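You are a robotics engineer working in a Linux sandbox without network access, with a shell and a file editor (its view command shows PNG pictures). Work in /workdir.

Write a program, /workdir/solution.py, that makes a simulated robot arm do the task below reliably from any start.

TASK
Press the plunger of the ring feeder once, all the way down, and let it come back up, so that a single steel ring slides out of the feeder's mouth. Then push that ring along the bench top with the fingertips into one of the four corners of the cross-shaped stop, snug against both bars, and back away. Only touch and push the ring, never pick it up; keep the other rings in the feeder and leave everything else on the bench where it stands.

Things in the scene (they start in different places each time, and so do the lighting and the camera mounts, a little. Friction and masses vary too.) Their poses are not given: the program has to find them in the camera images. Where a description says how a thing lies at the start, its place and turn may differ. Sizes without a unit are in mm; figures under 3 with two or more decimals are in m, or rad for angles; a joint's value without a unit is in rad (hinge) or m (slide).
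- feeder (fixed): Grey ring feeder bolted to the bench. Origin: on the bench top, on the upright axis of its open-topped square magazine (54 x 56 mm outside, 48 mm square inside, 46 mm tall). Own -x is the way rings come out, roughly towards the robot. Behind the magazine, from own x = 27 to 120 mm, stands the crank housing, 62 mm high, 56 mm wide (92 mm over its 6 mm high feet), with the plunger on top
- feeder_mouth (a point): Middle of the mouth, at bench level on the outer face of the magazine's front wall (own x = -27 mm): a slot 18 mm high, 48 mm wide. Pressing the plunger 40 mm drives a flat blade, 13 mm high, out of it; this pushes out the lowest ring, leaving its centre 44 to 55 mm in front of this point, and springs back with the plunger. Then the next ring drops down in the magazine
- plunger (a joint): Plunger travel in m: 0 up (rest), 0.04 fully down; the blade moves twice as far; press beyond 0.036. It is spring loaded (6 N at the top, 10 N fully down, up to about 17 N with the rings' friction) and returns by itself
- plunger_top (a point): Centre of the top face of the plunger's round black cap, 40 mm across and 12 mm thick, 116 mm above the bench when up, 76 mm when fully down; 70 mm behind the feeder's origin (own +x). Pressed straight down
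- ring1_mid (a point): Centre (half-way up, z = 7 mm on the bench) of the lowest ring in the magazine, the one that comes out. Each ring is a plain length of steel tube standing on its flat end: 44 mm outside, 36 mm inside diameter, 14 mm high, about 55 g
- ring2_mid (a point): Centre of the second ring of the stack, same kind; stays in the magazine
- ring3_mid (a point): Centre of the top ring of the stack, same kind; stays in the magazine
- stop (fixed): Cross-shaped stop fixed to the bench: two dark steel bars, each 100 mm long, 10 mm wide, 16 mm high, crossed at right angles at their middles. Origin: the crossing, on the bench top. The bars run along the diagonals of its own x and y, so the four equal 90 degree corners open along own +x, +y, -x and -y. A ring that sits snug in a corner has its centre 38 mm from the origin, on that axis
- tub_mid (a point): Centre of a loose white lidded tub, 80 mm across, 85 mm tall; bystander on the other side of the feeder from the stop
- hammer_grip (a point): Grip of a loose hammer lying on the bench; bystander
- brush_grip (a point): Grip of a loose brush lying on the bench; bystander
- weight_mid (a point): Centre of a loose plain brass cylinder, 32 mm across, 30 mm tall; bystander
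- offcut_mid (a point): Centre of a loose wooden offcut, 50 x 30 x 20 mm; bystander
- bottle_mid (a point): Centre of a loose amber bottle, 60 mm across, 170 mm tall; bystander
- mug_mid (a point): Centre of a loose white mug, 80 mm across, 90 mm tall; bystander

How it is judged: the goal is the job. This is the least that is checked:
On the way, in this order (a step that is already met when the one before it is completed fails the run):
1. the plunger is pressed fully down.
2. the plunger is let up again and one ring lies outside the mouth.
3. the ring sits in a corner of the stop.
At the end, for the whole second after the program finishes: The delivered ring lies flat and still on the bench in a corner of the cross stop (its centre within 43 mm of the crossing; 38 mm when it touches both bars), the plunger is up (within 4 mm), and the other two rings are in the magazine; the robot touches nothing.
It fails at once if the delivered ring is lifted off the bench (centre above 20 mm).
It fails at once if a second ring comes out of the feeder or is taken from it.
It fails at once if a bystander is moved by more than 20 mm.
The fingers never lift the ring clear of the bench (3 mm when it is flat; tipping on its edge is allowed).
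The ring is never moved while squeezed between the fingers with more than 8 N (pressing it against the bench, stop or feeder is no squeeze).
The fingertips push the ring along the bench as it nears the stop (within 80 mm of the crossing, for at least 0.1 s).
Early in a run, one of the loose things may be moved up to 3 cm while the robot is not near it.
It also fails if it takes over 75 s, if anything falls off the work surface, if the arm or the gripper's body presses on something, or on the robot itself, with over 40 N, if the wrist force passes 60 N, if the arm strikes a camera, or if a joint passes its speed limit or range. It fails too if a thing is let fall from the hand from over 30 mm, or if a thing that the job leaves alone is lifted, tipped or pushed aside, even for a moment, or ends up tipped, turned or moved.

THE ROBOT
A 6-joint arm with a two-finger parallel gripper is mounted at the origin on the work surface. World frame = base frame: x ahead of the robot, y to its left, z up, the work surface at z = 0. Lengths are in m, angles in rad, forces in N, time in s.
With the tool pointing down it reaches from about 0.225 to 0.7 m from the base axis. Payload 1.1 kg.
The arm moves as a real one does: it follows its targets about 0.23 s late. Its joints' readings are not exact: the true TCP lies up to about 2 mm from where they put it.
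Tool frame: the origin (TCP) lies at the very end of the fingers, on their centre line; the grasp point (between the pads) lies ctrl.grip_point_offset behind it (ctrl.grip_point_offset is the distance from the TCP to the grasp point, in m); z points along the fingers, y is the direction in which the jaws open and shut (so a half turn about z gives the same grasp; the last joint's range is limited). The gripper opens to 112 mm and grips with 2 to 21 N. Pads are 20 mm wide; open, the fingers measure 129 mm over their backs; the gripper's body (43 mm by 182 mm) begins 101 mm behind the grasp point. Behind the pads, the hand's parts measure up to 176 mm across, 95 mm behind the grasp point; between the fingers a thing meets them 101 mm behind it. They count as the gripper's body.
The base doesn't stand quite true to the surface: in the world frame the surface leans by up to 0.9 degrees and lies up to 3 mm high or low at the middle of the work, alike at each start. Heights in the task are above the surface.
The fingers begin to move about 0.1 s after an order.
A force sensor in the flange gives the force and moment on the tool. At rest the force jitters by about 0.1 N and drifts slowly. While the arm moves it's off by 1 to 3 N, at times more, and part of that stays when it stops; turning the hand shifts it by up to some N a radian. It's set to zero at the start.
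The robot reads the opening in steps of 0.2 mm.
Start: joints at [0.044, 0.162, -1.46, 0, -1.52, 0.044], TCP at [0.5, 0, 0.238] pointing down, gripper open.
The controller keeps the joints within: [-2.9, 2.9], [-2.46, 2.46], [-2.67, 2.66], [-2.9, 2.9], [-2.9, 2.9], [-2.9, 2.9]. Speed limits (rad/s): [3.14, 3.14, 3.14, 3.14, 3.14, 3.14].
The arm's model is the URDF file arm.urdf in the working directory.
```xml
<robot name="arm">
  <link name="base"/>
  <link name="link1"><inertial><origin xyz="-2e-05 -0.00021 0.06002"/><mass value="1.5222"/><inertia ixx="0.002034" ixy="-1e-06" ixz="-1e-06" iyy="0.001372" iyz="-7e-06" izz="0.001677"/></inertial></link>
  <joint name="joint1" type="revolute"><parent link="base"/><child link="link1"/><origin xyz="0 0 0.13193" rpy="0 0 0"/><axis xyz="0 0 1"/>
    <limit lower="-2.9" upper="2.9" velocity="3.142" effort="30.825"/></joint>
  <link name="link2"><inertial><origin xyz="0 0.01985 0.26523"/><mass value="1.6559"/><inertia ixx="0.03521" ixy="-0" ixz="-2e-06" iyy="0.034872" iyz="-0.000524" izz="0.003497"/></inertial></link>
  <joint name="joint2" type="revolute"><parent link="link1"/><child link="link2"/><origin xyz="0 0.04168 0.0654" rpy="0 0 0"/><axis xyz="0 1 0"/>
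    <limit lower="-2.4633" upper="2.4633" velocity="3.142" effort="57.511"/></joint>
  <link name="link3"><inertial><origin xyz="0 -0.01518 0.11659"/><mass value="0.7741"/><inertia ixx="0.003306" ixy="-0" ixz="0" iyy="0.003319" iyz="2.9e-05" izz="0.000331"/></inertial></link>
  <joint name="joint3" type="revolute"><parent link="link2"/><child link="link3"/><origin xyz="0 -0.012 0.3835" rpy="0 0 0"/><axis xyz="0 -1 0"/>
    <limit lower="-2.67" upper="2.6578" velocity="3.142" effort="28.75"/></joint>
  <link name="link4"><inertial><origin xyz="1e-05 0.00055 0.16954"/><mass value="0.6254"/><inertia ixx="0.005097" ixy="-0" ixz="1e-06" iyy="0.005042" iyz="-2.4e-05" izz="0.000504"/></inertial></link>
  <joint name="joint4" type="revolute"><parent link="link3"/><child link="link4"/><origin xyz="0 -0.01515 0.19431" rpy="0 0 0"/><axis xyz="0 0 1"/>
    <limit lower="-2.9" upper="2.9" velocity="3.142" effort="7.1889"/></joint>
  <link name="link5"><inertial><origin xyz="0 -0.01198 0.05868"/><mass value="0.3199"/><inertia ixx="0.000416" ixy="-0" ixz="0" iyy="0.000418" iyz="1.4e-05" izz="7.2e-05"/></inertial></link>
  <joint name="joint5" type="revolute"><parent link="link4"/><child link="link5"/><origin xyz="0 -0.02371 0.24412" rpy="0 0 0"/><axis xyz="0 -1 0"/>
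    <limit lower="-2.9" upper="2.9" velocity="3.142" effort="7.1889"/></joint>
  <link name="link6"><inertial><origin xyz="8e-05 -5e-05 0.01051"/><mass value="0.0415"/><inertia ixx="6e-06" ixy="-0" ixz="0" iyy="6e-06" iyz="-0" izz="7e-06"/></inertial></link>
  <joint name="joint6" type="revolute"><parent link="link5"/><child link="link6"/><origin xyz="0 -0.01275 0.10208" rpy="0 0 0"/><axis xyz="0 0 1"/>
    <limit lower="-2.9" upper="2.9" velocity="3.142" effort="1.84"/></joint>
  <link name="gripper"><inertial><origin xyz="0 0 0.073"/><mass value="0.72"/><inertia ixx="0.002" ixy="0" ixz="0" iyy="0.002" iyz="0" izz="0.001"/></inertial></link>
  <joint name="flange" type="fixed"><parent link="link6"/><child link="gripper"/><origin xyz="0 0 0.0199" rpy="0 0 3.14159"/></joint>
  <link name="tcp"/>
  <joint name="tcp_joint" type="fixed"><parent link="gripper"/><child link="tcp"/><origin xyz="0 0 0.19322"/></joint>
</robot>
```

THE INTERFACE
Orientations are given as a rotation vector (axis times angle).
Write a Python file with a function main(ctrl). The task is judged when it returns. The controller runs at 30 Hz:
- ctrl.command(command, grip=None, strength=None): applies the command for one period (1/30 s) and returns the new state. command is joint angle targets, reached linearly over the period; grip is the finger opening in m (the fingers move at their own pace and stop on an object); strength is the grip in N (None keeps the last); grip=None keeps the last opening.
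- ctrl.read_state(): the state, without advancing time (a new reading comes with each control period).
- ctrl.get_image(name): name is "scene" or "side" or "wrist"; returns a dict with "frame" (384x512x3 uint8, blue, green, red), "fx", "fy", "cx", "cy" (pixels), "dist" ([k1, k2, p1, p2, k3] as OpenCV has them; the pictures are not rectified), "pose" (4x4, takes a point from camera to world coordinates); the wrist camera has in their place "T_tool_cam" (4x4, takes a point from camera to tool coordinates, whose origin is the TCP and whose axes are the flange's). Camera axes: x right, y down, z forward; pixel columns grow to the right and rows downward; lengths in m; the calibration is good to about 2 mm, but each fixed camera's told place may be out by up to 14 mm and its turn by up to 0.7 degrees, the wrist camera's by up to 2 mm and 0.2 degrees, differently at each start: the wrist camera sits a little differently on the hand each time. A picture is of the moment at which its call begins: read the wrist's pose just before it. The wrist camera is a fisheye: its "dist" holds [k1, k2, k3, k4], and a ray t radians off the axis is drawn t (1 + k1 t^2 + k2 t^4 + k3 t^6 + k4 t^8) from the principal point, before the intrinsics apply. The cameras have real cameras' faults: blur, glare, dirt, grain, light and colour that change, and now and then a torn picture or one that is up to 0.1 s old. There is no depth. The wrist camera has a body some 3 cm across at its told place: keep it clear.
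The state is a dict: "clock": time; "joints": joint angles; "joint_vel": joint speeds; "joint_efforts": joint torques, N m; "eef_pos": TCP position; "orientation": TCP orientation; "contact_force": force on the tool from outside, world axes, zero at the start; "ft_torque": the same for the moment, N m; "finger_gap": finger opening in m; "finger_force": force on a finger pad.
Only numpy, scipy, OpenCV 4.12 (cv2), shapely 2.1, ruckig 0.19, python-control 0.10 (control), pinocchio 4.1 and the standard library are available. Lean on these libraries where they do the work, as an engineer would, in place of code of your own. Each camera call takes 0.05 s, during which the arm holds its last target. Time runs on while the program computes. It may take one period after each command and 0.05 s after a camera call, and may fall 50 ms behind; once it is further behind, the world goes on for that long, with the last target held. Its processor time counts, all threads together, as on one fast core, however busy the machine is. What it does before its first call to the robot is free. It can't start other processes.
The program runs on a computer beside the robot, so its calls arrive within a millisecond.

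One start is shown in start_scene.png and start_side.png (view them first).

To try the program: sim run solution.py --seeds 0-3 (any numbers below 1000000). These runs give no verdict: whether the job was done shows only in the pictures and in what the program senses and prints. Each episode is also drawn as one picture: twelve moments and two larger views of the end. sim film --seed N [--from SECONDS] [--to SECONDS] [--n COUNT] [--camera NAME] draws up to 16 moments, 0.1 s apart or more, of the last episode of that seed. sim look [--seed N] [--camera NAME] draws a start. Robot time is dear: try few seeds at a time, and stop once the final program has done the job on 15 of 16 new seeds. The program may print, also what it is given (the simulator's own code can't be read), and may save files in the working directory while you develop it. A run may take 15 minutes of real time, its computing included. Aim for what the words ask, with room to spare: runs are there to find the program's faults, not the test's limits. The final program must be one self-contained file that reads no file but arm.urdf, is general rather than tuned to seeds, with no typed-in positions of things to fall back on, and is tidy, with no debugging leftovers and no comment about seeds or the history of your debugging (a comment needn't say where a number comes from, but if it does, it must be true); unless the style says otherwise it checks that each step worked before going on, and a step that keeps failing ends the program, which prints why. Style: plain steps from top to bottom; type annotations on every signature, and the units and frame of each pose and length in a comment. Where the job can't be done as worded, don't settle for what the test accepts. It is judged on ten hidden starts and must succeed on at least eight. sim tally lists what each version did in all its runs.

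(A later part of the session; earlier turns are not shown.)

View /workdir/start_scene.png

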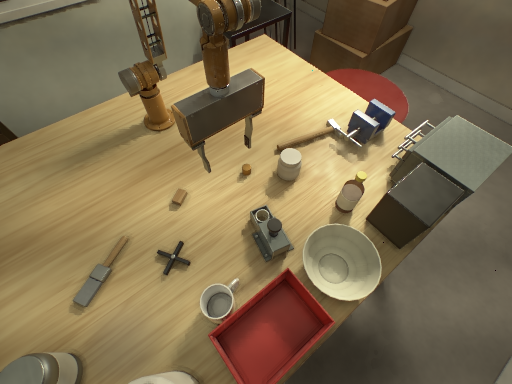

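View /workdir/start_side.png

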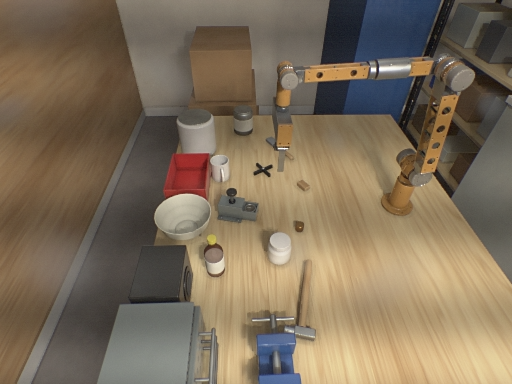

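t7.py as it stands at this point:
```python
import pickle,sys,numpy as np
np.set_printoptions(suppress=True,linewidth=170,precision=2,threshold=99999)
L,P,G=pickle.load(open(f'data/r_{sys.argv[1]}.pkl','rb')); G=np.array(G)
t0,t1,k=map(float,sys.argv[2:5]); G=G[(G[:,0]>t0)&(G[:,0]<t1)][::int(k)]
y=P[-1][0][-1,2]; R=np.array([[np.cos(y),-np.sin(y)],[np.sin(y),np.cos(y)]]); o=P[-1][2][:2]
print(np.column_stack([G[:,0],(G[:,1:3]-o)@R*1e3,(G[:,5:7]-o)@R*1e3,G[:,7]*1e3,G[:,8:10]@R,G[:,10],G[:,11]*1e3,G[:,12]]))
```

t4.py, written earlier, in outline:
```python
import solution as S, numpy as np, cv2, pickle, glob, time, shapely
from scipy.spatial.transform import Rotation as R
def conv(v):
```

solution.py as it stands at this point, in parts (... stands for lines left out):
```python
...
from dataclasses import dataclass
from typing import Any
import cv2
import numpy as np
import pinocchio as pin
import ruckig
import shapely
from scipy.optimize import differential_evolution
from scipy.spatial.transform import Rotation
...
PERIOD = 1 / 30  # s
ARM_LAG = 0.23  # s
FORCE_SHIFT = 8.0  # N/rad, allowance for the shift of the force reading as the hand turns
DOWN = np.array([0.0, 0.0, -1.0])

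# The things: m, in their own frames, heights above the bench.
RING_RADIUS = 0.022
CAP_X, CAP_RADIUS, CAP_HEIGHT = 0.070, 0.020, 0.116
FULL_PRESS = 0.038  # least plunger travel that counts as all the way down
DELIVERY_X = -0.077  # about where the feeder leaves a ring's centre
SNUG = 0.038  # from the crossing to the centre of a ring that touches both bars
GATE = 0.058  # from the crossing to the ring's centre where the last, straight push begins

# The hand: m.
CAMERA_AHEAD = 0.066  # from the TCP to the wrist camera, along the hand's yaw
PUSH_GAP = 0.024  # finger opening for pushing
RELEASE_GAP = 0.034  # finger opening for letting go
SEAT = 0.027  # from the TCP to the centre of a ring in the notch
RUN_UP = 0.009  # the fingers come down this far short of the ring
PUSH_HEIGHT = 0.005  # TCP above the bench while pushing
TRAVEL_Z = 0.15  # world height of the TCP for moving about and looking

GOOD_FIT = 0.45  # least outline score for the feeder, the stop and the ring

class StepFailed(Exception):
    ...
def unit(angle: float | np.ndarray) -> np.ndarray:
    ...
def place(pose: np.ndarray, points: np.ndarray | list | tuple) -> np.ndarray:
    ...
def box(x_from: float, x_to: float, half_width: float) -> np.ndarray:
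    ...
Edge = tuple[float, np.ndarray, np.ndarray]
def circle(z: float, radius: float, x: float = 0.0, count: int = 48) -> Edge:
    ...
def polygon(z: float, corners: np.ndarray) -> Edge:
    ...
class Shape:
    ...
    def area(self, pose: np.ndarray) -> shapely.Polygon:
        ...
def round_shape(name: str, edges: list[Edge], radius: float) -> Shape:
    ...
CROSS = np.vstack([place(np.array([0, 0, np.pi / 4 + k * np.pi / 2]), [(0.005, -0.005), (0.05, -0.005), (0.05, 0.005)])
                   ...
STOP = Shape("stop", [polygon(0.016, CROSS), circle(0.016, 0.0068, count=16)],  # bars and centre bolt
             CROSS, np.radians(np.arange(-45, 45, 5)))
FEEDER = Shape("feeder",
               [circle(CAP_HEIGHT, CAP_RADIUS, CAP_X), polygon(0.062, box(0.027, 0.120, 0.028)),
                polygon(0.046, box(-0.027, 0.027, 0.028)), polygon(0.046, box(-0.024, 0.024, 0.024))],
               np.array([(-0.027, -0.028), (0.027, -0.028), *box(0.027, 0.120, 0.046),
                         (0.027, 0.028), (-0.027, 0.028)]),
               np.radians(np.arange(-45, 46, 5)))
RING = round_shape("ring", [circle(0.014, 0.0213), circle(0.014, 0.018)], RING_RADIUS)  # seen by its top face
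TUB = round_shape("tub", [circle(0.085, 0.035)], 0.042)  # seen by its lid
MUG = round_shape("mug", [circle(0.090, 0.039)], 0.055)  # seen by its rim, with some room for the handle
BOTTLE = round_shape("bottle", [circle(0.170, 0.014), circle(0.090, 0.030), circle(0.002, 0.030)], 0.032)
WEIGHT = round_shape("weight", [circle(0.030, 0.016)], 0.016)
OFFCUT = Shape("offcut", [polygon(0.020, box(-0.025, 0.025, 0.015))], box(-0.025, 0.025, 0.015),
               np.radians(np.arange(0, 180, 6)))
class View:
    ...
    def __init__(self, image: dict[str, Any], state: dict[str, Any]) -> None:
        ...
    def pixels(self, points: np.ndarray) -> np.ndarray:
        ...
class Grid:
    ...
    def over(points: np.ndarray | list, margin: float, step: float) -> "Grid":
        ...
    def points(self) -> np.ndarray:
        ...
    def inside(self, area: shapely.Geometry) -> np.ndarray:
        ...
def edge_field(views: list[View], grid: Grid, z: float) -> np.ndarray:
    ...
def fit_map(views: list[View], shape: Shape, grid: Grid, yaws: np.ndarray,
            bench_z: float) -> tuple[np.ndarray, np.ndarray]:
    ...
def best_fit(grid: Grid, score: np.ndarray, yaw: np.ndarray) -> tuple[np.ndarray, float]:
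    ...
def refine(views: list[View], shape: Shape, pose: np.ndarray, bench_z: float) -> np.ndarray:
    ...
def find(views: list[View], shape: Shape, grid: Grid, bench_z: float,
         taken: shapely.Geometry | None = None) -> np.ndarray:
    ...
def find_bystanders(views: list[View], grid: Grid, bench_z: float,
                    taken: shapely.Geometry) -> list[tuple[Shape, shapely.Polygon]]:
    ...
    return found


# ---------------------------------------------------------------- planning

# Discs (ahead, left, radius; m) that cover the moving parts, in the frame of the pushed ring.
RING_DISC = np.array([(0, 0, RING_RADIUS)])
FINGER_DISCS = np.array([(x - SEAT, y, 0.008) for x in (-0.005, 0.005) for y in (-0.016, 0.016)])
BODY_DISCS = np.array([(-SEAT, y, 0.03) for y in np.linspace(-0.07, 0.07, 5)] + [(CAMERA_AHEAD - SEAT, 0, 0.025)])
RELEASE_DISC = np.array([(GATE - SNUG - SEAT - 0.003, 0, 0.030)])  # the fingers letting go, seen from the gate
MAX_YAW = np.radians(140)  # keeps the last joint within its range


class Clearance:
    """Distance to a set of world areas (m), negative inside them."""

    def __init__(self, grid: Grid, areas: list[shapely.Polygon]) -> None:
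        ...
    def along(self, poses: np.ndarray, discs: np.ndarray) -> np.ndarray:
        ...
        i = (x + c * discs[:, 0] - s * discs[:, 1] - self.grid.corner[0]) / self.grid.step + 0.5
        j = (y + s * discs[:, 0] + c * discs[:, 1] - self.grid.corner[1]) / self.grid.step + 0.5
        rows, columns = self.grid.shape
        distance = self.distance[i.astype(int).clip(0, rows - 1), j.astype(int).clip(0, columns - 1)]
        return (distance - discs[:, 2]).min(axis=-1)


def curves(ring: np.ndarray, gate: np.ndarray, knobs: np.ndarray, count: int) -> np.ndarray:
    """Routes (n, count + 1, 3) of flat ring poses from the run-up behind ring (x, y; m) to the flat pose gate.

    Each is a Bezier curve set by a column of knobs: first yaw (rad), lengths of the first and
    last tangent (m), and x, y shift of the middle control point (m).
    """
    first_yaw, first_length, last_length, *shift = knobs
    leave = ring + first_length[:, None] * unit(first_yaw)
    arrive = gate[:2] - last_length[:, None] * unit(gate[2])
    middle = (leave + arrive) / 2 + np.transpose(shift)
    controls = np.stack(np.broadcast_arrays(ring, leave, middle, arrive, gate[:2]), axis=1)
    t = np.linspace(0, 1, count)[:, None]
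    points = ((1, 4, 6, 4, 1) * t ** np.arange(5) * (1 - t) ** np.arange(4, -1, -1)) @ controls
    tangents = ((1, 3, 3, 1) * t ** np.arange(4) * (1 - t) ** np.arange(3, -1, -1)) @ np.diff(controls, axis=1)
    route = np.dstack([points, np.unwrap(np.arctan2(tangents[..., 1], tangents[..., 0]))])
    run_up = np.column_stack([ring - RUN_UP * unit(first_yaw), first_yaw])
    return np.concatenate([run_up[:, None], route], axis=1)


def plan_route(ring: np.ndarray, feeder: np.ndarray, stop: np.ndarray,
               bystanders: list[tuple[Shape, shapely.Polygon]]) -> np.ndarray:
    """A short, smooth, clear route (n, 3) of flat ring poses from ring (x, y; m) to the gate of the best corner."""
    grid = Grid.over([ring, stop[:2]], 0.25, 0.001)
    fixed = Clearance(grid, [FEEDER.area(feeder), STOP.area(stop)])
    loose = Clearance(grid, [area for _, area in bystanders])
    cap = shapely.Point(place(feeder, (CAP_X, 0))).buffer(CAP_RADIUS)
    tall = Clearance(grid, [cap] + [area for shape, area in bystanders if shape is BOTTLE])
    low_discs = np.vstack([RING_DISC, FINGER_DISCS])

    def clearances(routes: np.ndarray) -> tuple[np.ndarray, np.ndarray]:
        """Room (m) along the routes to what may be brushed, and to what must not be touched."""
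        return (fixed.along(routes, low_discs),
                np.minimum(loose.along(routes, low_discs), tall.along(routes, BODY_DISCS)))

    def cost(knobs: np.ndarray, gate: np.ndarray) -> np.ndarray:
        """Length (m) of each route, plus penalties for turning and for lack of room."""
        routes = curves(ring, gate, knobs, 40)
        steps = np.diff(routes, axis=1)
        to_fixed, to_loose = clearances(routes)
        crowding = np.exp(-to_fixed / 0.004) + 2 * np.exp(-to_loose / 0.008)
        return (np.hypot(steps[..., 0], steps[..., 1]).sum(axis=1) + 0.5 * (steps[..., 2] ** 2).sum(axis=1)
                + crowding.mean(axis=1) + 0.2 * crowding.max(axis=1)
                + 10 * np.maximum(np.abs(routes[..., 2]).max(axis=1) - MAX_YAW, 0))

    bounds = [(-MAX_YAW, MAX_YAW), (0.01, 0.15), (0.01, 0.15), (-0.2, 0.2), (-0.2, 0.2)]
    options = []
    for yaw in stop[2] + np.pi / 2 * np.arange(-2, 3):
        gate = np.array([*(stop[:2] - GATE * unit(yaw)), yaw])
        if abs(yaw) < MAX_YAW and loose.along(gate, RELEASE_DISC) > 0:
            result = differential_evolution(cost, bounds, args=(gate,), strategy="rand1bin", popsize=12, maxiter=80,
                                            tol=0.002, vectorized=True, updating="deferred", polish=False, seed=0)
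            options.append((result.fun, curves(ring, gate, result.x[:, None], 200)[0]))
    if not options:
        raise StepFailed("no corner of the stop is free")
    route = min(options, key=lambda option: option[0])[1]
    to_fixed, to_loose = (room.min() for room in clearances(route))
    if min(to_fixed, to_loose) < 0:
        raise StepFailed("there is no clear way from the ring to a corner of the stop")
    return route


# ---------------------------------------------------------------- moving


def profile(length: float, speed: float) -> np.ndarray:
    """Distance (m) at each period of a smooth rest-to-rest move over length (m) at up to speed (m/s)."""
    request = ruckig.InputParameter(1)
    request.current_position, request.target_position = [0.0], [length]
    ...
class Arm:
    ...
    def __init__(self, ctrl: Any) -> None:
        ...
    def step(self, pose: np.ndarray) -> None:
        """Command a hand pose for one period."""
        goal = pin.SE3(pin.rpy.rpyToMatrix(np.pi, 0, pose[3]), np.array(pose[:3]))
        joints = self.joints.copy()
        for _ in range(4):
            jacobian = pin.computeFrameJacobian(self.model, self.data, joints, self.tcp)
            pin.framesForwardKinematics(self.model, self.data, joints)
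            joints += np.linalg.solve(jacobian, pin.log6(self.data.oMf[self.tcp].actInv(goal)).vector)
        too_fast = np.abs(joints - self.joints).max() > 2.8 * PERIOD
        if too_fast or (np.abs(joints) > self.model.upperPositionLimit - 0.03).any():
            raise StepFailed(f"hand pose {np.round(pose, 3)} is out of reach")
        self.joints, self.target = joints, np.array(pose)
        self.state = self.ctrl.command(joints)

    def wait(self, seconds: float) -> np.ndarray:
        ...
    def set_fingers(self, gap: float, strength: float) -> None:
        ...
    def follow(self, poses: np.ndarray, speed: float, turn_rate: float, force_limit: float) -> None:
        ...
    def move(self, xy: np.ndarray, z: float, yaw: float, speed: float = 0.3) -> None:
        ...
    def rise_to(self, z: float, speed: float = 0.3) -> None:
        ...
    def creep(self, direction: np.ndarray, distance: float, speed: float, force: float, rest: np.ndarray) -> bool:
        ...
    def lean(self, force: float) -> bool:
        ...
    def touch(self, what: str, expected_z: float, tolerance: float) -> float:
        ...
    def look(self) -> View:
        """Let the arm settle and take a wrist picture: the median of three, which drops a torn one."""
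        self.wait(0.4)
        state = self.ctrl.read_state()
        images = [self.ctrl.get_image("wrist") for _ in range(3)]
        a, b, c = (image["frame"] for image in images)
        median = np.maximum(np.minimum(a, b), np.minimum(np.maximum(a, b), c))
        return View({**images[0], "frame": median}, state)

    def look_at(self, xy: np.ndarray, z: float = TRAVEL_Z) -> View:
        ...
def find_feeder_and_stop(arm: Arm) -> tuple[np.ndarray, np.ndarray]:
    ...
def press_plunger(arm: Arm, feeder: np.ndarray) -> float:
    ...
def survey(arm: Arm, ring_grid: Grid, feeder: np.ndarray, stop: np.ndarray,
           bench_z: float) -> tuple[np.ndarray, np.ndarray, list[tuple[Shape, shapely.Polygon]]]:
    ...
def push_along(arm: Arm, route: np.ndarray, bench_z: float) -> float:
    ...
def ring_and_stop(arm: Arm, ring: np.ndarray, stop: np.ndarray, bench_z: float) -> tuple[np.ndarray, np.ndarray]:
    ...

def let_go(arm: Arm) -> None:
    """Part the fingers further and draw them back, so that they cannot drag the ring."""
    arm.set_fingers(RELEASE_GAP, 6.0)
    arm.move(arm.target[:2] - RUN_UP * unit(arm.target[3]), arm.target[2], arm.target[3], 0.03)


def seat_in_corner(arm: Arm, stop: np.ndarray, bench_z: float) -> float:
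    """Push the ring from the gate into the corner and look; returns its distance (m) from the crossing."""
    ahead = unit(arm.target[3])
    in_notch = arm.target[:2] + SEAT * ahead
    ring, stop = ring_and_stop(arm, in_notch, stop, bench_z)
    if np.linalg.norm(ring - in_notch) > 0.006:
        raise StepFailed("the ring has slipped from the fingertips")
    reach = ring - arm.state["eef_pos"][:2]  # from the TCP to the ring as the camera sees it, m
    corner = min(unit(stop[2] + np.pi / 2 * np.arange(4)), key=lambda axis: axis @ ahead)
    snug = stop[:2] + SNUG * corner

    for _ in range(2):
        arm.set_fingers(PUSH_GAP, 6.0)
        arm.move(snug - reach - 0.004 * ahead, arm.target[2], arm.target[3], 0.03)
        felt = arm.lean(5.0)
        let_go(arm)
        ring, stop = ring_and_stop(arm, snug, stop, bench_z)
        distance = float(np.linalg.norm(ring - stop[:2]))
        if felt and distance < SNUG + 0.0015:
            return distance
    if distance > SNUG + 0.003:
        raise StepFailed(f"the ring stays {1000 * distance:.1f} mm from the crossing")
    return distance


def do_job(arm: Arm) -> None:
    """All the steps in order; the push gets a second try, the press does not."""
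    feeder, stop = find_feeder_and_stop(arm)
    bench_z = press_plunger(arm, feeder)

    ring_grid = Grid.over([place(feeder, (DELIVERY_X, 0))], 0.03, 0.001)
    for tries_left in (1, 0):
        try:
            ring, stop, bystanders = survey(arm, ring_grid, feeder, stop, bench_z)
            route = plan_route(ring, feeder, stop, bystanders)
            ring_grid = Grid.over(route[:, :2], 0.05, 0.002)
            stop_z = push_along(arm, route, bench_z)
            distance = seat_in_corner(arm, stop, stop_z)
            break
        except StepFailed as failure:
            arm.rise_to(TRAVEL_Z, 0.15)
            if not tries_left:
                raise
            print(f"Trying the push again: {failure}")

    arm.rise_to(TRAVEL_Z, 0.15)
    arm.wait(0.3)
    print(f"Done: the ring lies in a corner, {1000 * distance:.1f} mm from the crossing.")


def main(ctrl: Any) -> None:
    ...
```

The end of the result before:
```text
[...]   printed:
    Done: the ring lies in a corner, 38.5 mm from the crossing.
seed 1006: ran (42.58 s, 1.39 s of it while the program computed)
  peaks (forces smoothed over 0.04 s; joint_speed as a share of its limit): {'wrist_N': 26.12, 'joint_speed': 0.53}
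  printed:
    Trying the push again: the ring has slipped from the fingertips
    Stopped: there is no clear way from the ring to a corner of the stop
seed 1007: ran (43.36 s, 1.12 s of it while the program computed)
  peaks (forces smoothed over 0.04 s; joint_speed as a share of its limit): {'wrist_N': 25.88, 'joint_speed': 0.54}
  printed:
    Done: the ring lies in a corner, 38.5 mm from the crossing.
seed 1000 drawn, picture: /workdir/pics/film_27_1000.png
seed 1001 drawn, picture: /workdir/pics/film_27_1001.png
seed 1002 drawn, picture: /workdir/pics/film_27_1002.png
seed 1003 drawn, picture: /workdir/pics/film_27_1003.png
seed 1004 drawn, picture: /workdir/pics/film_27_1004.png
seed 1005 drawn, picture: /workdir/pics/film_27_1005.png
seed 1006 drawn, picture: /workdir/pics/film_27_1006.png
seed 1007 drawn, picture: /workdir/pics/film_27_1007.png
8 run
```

```bash
cd /workdir; sim run dev_solution.py --seeds 1002 | tee out.txt | grep -v -e 'False$' -e 'fit feeder'; sim film --seed 1006 --from 29 --to 36 --n 12 --camera wrist
```

```text
seed 1002: ran (44.09 s, 1.27 s of it while the program computed)
  peaks (forces smoothed over 0.04 s; joint_speed as a share of its limit): {'wrist_N': 25.44, 'joint_speed': 0.54}
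  printed:
      fit stop [ 0.5705  0.15   -0.0698] 1.05
      touch plunger [ 0.6347 -0.0019  0.1131] 6.4
      press True 0.04024078144293676 [-10.78943793   2.4012387   23.28638849]
      touch released plunger [ 0.6349 -0.0019  0.113 ] 12.8
      fit stop [ 0.5705  0.1495 -0.0524] 1.0
      fit ring [ 0.4881 -0.013   0.    ] 0.88
      by bottle [0.732 0.225 0.   ] 0.5 True
      by tub [ 0.542 -0.181  0.   ] 1.01 True
      by weight [0.378 0.093 0.   ] 0.82 True
      by offcut [0.314 0.325 1.047] 0.61 True
      by offcut [ 0.382 -0.171  0.733] 0.56 True
      by offcut [0.762 0.091 1.571] 0.43 True
      plan [np.float64(0.57), np.float64(0.27), np.float64(1.1)] [0.0132 0.027 ] [96. -3.]
      touch bench [ 0.486   0.154  -0.0015] 23.2
      touch bench [ 0.4919 -0.0489 -0.0032] 28.7
      fit ring [0.5136 0.159  0.    ] 0.73
      fit stop [ 0.571   0.15   -0.0524] 1.17
    Trying the push again: the ring has slipped from the fingertips
      fit stop [ 0.5705  0.1495 -0.0698] 0.99
      fit ring [0.5147 0.158  0.    ] 0.94
      by bottle [0.731 0.224 0.   ] 0.49 True
      by weight [0.379 0.094 0.   ] 0.89 True
      by offcut [0.315 0.326 1.047] 0.6 True
      by offcut [0.765 0.11  1.361] 0.47 True
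      plan [np.float64(0.94), np.float64(3.18), np.float64(1.99)] [-0.0016  0.022 ] [ 71. -94.]
    Stopped: there is no clear way from the ring to a corner of the stop
    dump 6606
seed 1002 drawn, picture: /workdir/pics/film_28_1002.png
1 run
picture: /workdir/pics/part_0_1006.png
```

```bash
cd /workdir; python t7.py 6606 31 36 3; python - <<'E'
from t4 import *
L,P,G=pickle.load(open('data/r_6606.pkl','rb')); V=[S.View(*l) for l in L]
a=draw(V[5],*P[0],z=-.003); b=cv2.resize(L[6][0]['frame'],None,fx=1.2,fy=1.2)
cv2.imwrite('m1.png',np.hstack([a,b])); print(L[6][1])
E
```

View /workdir/m1.png

View /workdir/pics/part_0_1006.png

```text
[[  31.03  -81.68 -112.33  -80.15 -125.24    2.43   -2.35    4.66   -0.14   23.94    0.17]
 [  31.13  -82.35 -106.46  -81.01 -119.37    2.48   -2.72    3.72    0.07   23.94    0.17]
 [  31.23  -82.98 -100.61  -81.95 -113.52    2.44   -1.88    5.46    0.74   23.94    0.16]
 [  31.33  -83.58  -94.8   -82.86 -107.71    2.48   -1.72    3.58    1.05   23.94    0.17]
 [  31.43  -84.13  -89.02  -83.84 -101.93    2.48   -2.52    4.14   -0.91   23.94    0.17]
 [  31.53  -84.65  -83.31  -84.89  -96.26    2.47   -2.85    3.66   -0.76   23.94    0.17]
 [  31.63  -85.12  -77.68  -86.04  -90.55    2.67   -1.07    4.47   -0.35   23.94    0.08]
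 [  31.73  -85.57  -72.17  -87.02  -84.64    2.91   -1.13    3.96   -0.68   23.94    0.07]
 [  31.83  -85.98  -66.84  -87.54  -78.47    2.97   -2.34    4.41   -1.59   23.94    0.06]
 [  31.93  -86.37  -61.74  -88.15  -72.15    3.09   -1.06    4.41   -1.05   23.94    0.06]
 [  32.03  -86.76  -56.95  -88.8   -65.99    3.15   -1.77    3.81   -0.7    23.94    0.06]
 [  32.13  -87.15  -52.51  -89.19  -61.08    3.19   -1.5     4.3    -0.64   23.94    0.07]
 [  32.23  -87.55  -48.46  -89.63  -56.26    3.23   -1.71    4.74    1.19   23.94    0.07]
 [  32.33  -87.96  -44.79  -90.07  -51.81    3.26   -1.82    3.17    0.32   23.94    0.07]
 [  32.43  -88.38  -41.46  -90.5   -47.71    3.28   -0.96    4.52    0.21   23.94    0.07]
 [  32.53  -88.81  -38.43  -90.93  -43.95    3.32   -1.5     4.86   -0.62   23.94    0.06]
 [  32.63  -89.23  -35.62  -91.39  -40.55    3.34   -1.14    4.03   -1.2    23.94    0.06]
 [  32.73  -89.62  -32.99  -91.82  -37.41    3.39   -0.32    3.78    0.11   23.94    0.06]
 [  32.83  -89.97  -30.49  -92.26  -34.55    3.4    -1.78    4.24   -0.37   23.94    0.05]
 [  32.93  -90.28  -28.08  -92.61  -31.87    3.46   -0.07    2.47    0.01   23.94    0.04]
 [  33.03  -90.51  -25.75  -93.    -29.33    3.44   -1.59    3.46   -0.22   23.94    0.04]
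 [  33.13  -90.66  -23.46  -93.3   -26.88    3.49   -0.42    2.5    -0.05   23.94    0.04]
 [  33.23  -90.72  -21.2   -93.58  -24.5     3.52   -0.27    3.22    0.31   23.94    0.04]
 [  33.33  -90.68  -18.98  -93.74  -22.21    3.52    0.82    2.57    0.56   23.94    0.04]
 [  33.43  -90.52  -16.78  -93.82  -19.95    3.55   -0.07    2.85    1.05   23.94    0.04]
 [  33.53  -90.24  -14.6   -93.8   -17.71    3.57   -0.96    1.89   -0.12   23.94    0.04]
 [  33.63  -89.84  -12.45  -93.68  -15.52    3.57    0.22    2.49    0.57   23.94    0.04]
 [  33.73  -89.31  -10.35  -93.44  -13.32    3.59   -0.37    1.21    0.47   23.94    0.04]
 [  33.83  -88.68   -8.28  -93.1   -11.19    3.59    0.37    1.01   -0.42   23.94    0.04]
 [  33.93  -87.95   -6.27  -92.6    -9.09    3.63   -0.58    1.47   -0.53   23.94    0.05]
 [  34.03  -87.14   -4.32  -92.01   -7.      3.64    0.83    1.48   -1.12   23.94    0.05]
 [  34.13  -86.27   -2.43  -91.33   -4.99    3.65    0.56    0.87   -0.83   23.94    0.05]
 [  34.23  -85.49   -0.91  -90.56   -3.07    3.67   -1.45    0.32   -0.41   23.94    0.05]
 [  34.33  -85.07   -0.13  -89.77   -1.26    3.68   -1.17    0.13   -0.63   23.94    0.04]
 [  34.43  -85.      0.    -89.1     0.13    3.7    -0.04    0.92   -0.65   23.94    0.04]
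 [  34.53  -85.      0.    -88.58    1.01    3.71   -1.23    0.93   -0.88   23.94    0.06]
 [  34.63  -85.      0.    -87.8     1.36    3.7    -1.04    0.08    0.37   23.94    0.05]
 [  34.73  -85.      0.    -86.99    1.62    3.65   -0.62   -0.1    -0.07   23.94    0.07]
 [  34.83  -85.      0.    -86.27    1.38    3.61   -0.16   -0.5     0.22   23.94    0.08]
 [  35.08  -85.      0.    -85.3     0.4     3.54   -0.71    0.35   -0.02   23.94    0.1 ]
 [  35.18  -85.      0.    -85.11    0.2     3.62   -0.71   -0.05   -0.01   23.94    0.06]
 [  35.28  -85.      0.    -85.54   -0.28    4.54   -0.45   -0.44   -0.52   23.94    0.  ]
 [  35.38  -85.      0.    -85.91   -0.55   10.51    0.11   -0.24   -0.97   23.94    0.  ]
 [  35.48  -85.      0.    -85.45   -0.39   21.59    1.39    0.03   -0.52   23.94    0.  ]
 [  35.58  -85.      0.    -84.7    -0.06   35.31    0.06   -1.12    0.79   23.94    0.  ]
 [  35.68  -85.      0.    -84.26    0.11   49.86    0.01    0.52   -1.35   23.94    0.  ]
 [  35.78  -85.      0.    -84.24    0.1    64.59   -1.16    1.54   -0.68   23.94    0.  ]
 [  35.88  -85.      0.    -84.39    0.07   79.44    0.24    2.13    0.25   23.94    0.  ]
 [  35.98  -85.      0.    -84.57   -0.02   94.35   -0.53    0.12    0.21   23.94    0.  ]]
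{'clock': 34.8333, 'joints': array([ 3.53236199e-01,  3.71058857e-01, -1.76786343e+00,  5.61474417e-04,
       -1.00373439e+00,  3.95511713e-01]), 'joint_vel': array([-0.01122695,  0.00632606,  0.00791233, -0.00138482,  0.00345032,
       -0.05044967]), 'joint_efforts': array([-0.71520053, -9.37153464,  7.74574263, -0.35644244,  0.17122639,
        0.04803589]), 'eef_pos': array([0.48442228, 0.15539263, 0.00361473]), 'orientation': array([-3.14082872e+00,  6.68742093e-02,  1.82751713e-03]), 'contact_force': array([-0.18513883, -0.48735932,  0.21765575]), 'ft_torque': array([0.03182822, 0.02176729, 0.00708873]), 'finger_force': 0.0848847915767692, 'finger_gap': 0.023936}
```

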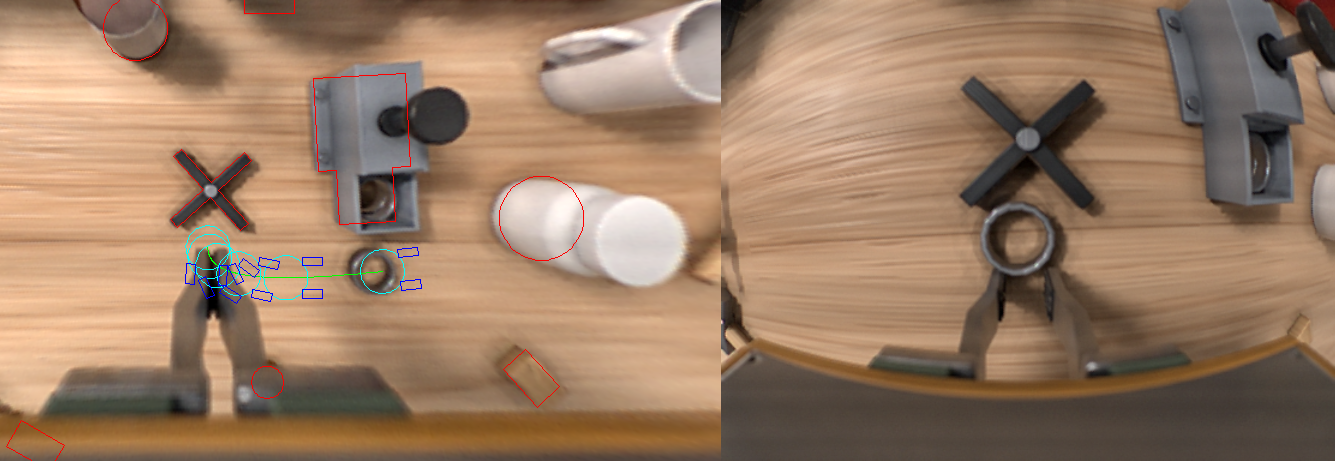

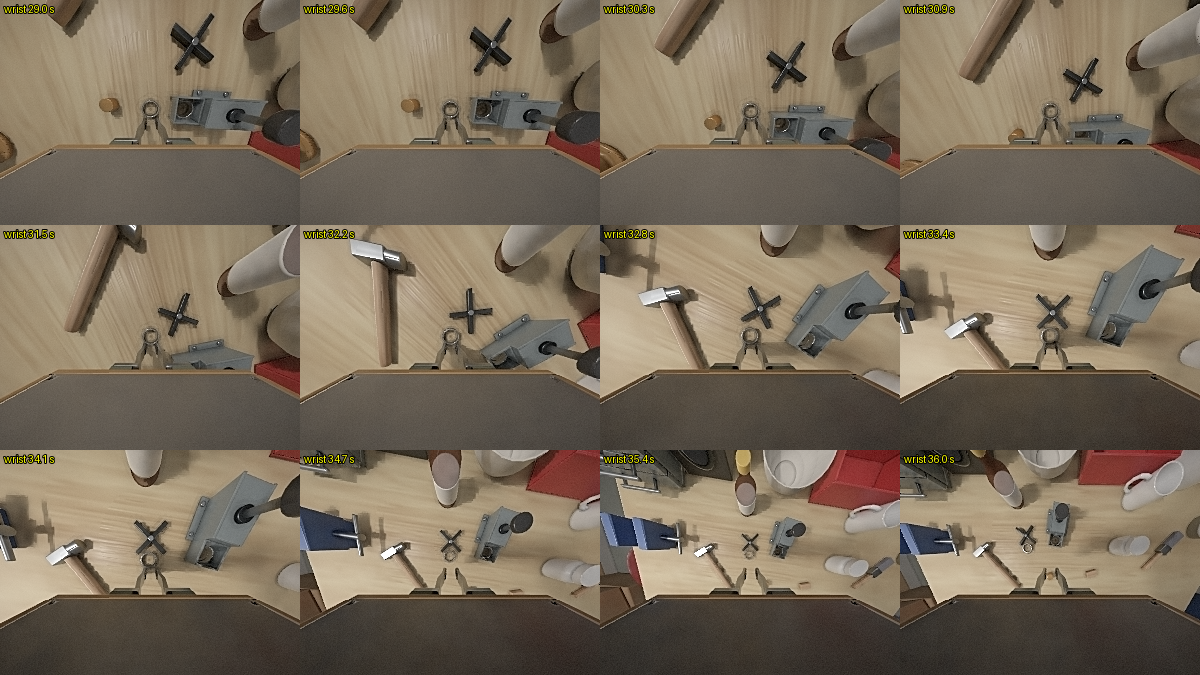

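```bash
cd /workdir; python - <<'E'
s=open('solution.py').read()
def rep(a,b):
    global s
    assert a in s,a
    s=s.replace(a,b)
rep("GATE = 0.058  # from the crossing to the ring's centre where the last, straight push begins\n","")
rep("PUSH_GAP = 0.024","PUSH_GAP = 0.028");rep("RELEASE_GAP = 0.034","RELEASE_GAP = 0.038");rep("SEAT = 0.027","SEAT = 0.026")
rep("for y in (-0.016, 0.016)","for y in (-0.018, 0.018)")
rep("RELEASE_DISC = np.array([(GATE - SNUG - SEAT - 0.003, 0, 0.030)])  # the fingers letting go, seen from the gate","RELEASE_DISC = np.array([(-SEAT - 0.003, 0, 0.032)])  # the fingers as they let go")
a=s.index("def curves(");b=s.index("    t = np.linspace(0, 1, count)")
s=s[:a]+'''def curves(ring: np.ndarray, snug: np.ndarray, knobs: np.ndarray, count: int) -> np.ndarray:
    """Routes (n, count + 1, 3) of flat ring poses from a run-up behind ring (x, y; m) to short of the flat pose snug.

    Each is a Bezier curve set by a column of knobs: first yaw (rad), lengths of the first and last
    tangent (m), how far short of snug it ends (m), and x, y shift of the middle control point (m).
    """
    first_yaw, first_length, last_length, short, *shift = knobs
    end = snug[:2] - short[:, None] * unit(snug[2])
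    leave = ring + first_length[:, None] * unit(first_yaw)
    arrive = end - last_length[:, None] * unit(snug[2])
    middle = (leave + arrive) / 2 + np.transpose(shift)
    controls = np.stack(np.broadcast_arrays(ring, leave, middle, arrive, end), axis=1)
'''+s[b:]
rep("to the gate of the best corner.","to just short of the best corner.")
a=s.index("    def cost(");b=s.index("# ---------------------------------------------------------------- moving")
s=s[:a]+'''    def cost(knobs: np.ndarray, snug: np.ndarray) -> np.ndarray:
        """Length (m) of each route, plus penalties for lack of room and for tight turns, which unseat the ring."""
        routes = curves(ring, snug, knobs, 40)
        steps = np.diff(routes, axis=1)
        lengths = np.hypot(steps[..., 0], steps[..., 1])
        to_fixed, to_loose = clearances(routes)
        crowding = np.exp(-to_fixed / 0.004) + 2 * np.exp(-to_loose / 0.008)
        return ((lengths + 0.005 * steps[..., 2] ** 2 / (lengths + 0.0003)).sum(axis=1)
                + crowding.mean(axis=1) + 0.2 * crowding.max(axis=1)
                + 10 * np.maximum(np.abs(routes[..., 2]).max(axis=1) - MAX_YAW, 0))

    span = np.linalg.norm(stop[:2] - ring)  # m
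    bounds = [(-MAX_YAW, MAX_YAW), (0.002, span / 2), (0.002, span / 2), (0.005, 0.025), (-span, span), (-span, span)]
    options = []
    for yaw in stop[2] + np.pi / 2 * np.arange(-2, 3):
        snug = np.array([*(stop[:2] - SNUG * unit(yaw)), yaw])
        if abs(yaw) < MAX_YAW and loose.along(snug, RELEASE_DISC) > 0:
            result = differential_evolution(cost, bounds, args=(snug,), strategy="rand1bin", popsize=10, maxiter=120,
                                            tol=0.002, vectorized=True, updating="deferred", polish=False, seed=0)
            route = curves(ring, snug, result.x[:, None], 200)[0]
            print("  plan", round(result.fun, 2), np.min(clearances(route), axis=1).round(4), np.degrees(route[[0, -1], 2]).round(), result.x.round(3))  # DEV
            if np.min(clearances(route)) > 0:
                options.append((result.fun, route))
    if not options:
        raise StepFailed("there is no clear way from the ring to a corner of the stop")
    return min(options, key=lambda option: option[0])[1]


'''+s[b:]
a=s.index("def seat_in_corner");b=s.index("def do_job")
s=s[:a]+'''def seat_in_corner(arm: Arm, stop: np.ndarray, bench_z: float) -> float:
    """Push the ring the last of the way into the corner and look; returns its distance (m) from the crossing."""
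    _, _, z, yaw = arm.target
    ahead = unit(yaw)
    in_notch = arm.target[:2] + SEAT * ahead
    ring, stop = ring_and_stop(arm, in_notch, stop, bench_z)
    print("  seat offset", (ring - in_notch) @ ahead, (ring - in_notch) @ unit(yaw + np.pi / 2), arm.state["clock"])  # DEV
    if np.linalg.norm(ring - in_notch) > 0.010:
        raise StepFailed("the ring has slipped from the fingertips")
    corner = min(unit(stop[2] + np.pi / 2 * np.arange(4)), key=lambda axis: axis @ ahead)
    snug = stop[:2] + SNUG * corner

    for _ in range(2):
        arm.set_fingers(PUSH_GAP, 6.0)
        arm.move(ring - (SEAT + 0.005) * ahead, z, yaw, 0.03)  # line up behind the ring
        arm.move(snug - (SEAT + 0.005) * ahead, z, yaw, 0.03)
        felt = arm.lean(5.0)
        let_go(arm)
        ring, stop = ring_and_stop(arm, snug, stop, bench_z)
        distance = float(np.linalg.norm(ring - stop[:2]))
        print("  snug", felt, distance, arm.state["clock"])  # DEV
        if felt and distance < SNUG + 0.0015:
            break
    if distance > SNUG + 0.003:
        raise StepFailed(f"the ring stays {1000 * distance:.1f} mm from the crossing")
    return distance


'''+s[b:]
rep("            ring_grid = Grid.over(route","            PLANS.append((route, feeder, stop, [np.array(a.exterior.coords) for _, a in bystanders]))  # DEV\n            ring_grid = Grid.over(route")
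rep('''        return View({**images[0]''','''        LOOKS.append(({**images[0], "frame": median}, state))  # DEV
        return View({**images[0]''')
rep('''        self.state = self.ctrl.command(joints)
''','''        self.state = self.ctrl.command(joints)
        LOG.append((self.state['clock'], *self.target, *self.state['eef_pos'], *self.state['contact_force'], self.state['finger_gap'], self.state['finger_force']))  # DEV
''')
s+='''    import pickle; k = int(LOOKS[0][0]["frame"].sum()) % 100000; pickle.dump((LOOKS, PLANS, LOG), open("data/q_%d.pkl" % k, "wb")); print("dump", k, "max finger force after 20 s", max(l[-1] for l in LOG if l[0] > 31.5))  # DEV
LOOKS, PLANS, LOG = [], [], []  # DEV
'''
open('dev_solution.py','w').write(s)
open('solution.py','w').write(''.join(l for l in s.splitlines(True) if not l.rstrip().endswith('# DEV')))
E
cat > t9.py <<'E'
import dev_solution as D, t4; t4.S=D
from t4 import *; S=D
ims=[]
for fn in sorted(glob.glob('data/r_*')):
    L,P,*_=pickle.load(open(fn,'rb'))
    for k,(route,f,st,areas) in enumerate(P[:1]):
        V=[S.View(*l) for l in L[2:6]]; r=route[1]; print(fn)
        taken=S.FEEDER.area(f).buffer(.012).union(S.STOP.area(st).convex_hull).union(S.RING.area(r))
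        by=S.find_bystanders(V,S.Grid.over([r[:2],st[:2]],.2,.002),-.003,taken); t=time.process_time()
        route=S.plan_route(r[:2],f,st,by); print(time.process_time()-t)
        ims.append(draw(V[1],route,f,st,[np.array(a.exterior.coords) for _,a in by],-.003)[30:400,60:660])
        if '6606' in fn: print('retry'); S.plan_route(np.array([.5147,.158]),f,st,by)
while len(ims)%3: ims.append(ims[0]*0)
cv2.imwrite('m1.png',np.vstack([np.hstack(ims[i:i+3]) for i in range(0,len(ims),3)]))
E
OMP_NUM_THREADS=1 python t9.py
```

View /workdir/m1.png

```text
data/r_21294.pkl
  plan 1.12 [0.0018 0.0062] [126. -79.] [ 2.202  0.134  0.136  0.016 -0.276 -0.119]
  plan 0.78 [0.0032 0.0086] [121.  11.] [ 2.117  0.06   0.038  0.017 -0.239  0.05 ]
  plan 0.26 [0.0174 0.026 ] [ 90. 101.] [ 1.568  0.137  0.135  0.025 -0.014  0.012]
1.6558439260000002
data/r_37750.pkl
  plan 1.6 [-0.0004  0.0026] [118. -83.] [ 2.059  0.085  0.134  0.011 -0.208 -0.166]
  plan 0.73 [0.0058 0.0146] [97.  7.] [ 1.689  0.104  0.051  0.01  -0.158 -0.086]
  plan 0.43 [0.0086 0.0162] [67. 97.] [1.172 0.005 0.046 0.013 0.062 0.066]
1.4769456239999998
data/r_4292.pkl
  plan 1.33 [0.0004 0.005 ] [109. -94.] [ 1.898  0.138  0.093  0.007 -0.281  0.09 ]
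  plan 1.18 [0.004  0.0074] [83. -4.] [ 1.443  0.131  0.05   0.007 -0.115  0.009]
  plan 0.3 [0.0168 0.0246] [103.  86.] [ 1.793  0.084  0.038  0.025 -0.008 -0.026]
1.4149355010000004
data/r_45765.pkl
  plan 0.81 [0.002  0.0028] [ -43. -105.] [-0.745  0.066  0.086  0.023 -0.075 -0.19 ]
  plan 1.35 [ 0.0132 -0.0022] [-102.  -15.] [-1.786  0.084  0.014  0.02  -0.324 -0.041]
  plan 2.11 [ 0.0058 -0.0022] [-102.   75.] [-1.778  0.107  0.098  0.009 -0.324  0.134]
1.714900651999999
data/r_47256.pkl
  plan 0.33 [0.0152 0.0226] [ -92. -106.] [-1.602  0.12   0.01   0.024  0.046  0.017]
  plan 0.49 [0.0092 0.0244] [-100.  -16.] [-1.746  0.123  0.043  0.014 -0.029 -0.008]
  plan 0.82 [0.011 0.022] [-95.  74.] [-1.658  0.145  0.074  0.017 -0.178 -0.095]
1.2329367270000002
data/r_53211.pkl
  plan 0.3 [0.0116 0.0259] [-100. -100.] [-1.747  0.109  0.014  0.018  0.028  0.015]
  plan 1.01 [0.0034 0.009 ] [-140.  -10.] [-2.443  0.115  0.032  0.006 -0.231 -0.137]
  plan 1.48 [-0.0008  0.003 ] [-75.  80.] [-1.31   0.112  0.066  0.022 -0.193 -0.154]
1.597162462
data/r_6395.pkl
  plan 0.36 [0.0128 0.0188] [ -98. -106.] [-1.707  0.106  0.02   0.025  0.047  0.01 ]
  plan 0.68 [0.004 0.013] [-100.  -16.] [-1.754  0.138  0.071  0.006  0.087  0.204]
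  plan 1.05 [0.0072 0.0112] [-85.  74.] [-1.485  0.146  0.052  0.012 -0.149 -0.145]
1.4262495260000012
data/r_6606.pkl
  plan 0.7 [0.0156 0.0252] [103. -93.] [ 1.804  0.091  0.09   0.023 -0.153  0.115]
  plan 0.39 [0.0096 0.0252] [104.  -3.] [ 1.807  0.084  0.046  0.014 -0.019 -0.017]
  plan 1.3 [ 0.0032 -0.0026] [89. 87.] [ 1.551  0.025  0.029  0.005 -0.058  0.039]
1.2664464810000027
retry
  plan 1.7 [-0.003   0.0252] [ 80. -93.] [ 1.401  0.021  0.028  0.013 -0.056  0.045]
  plan 0.38 [0.005  0.0941] [-43.  -3.] [-0.754  0.005  0.004  0.007 -0.001  0.001]
  plan 3.08 [-0.0094 -0.0036] [-89.  87.] [-1.548  0.027  0.028  0.005 -0.056 -0.048]
data/r_69038.pkl
  plan 20.43 [0.0082 0.0193] [115. 252.] [2.    0.09  0.074 0.016 0.178 0.077]
  plan 1.02 [0.0036 0.0078] [113. -18.] [ 1.968  0.068  0.035  0.006 -0.095  0.031]
  plan 0.26 [0.012  0.0225] [111.  72.] [ 1.938  0.062  0.012  0.019 -0.023 -0.014]
0.9710960120000003
data/r_76320.pkl
  plan 0.78 [0.008 0.016] [ 68. -75.] [ 1.181  0.132  0.068  0.012 -0.113  0.094]
  plan 0.41 [0.0102 0.0198] [77. 15.] [ 1.343  0.131  0.023  0.016 -0.007  0.021]
  plan 0.83 [0.0132 0.011 ] [ 77. 105.] [ 1.337  0.129  0.053  0.021 -0.05   0.017]
1.444553324000001
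data/r_77365.pkl
  plan 0.28 [0.017  0.0258] [-79. -95.] [-1.386  0.14   0.022  0.025  0.015  0.018]
  plan 0.64 [0.0072 0.0198] [-76.  -5.] [-1.331  0.145  0.065  0.011 -0.009  0.031]
  plan 1.17 [0.0028 0.0092] [-63.  85.] [-1.108  0.147  0.059  0.005 -0.239 -0.089]
1.5902710790000008
```

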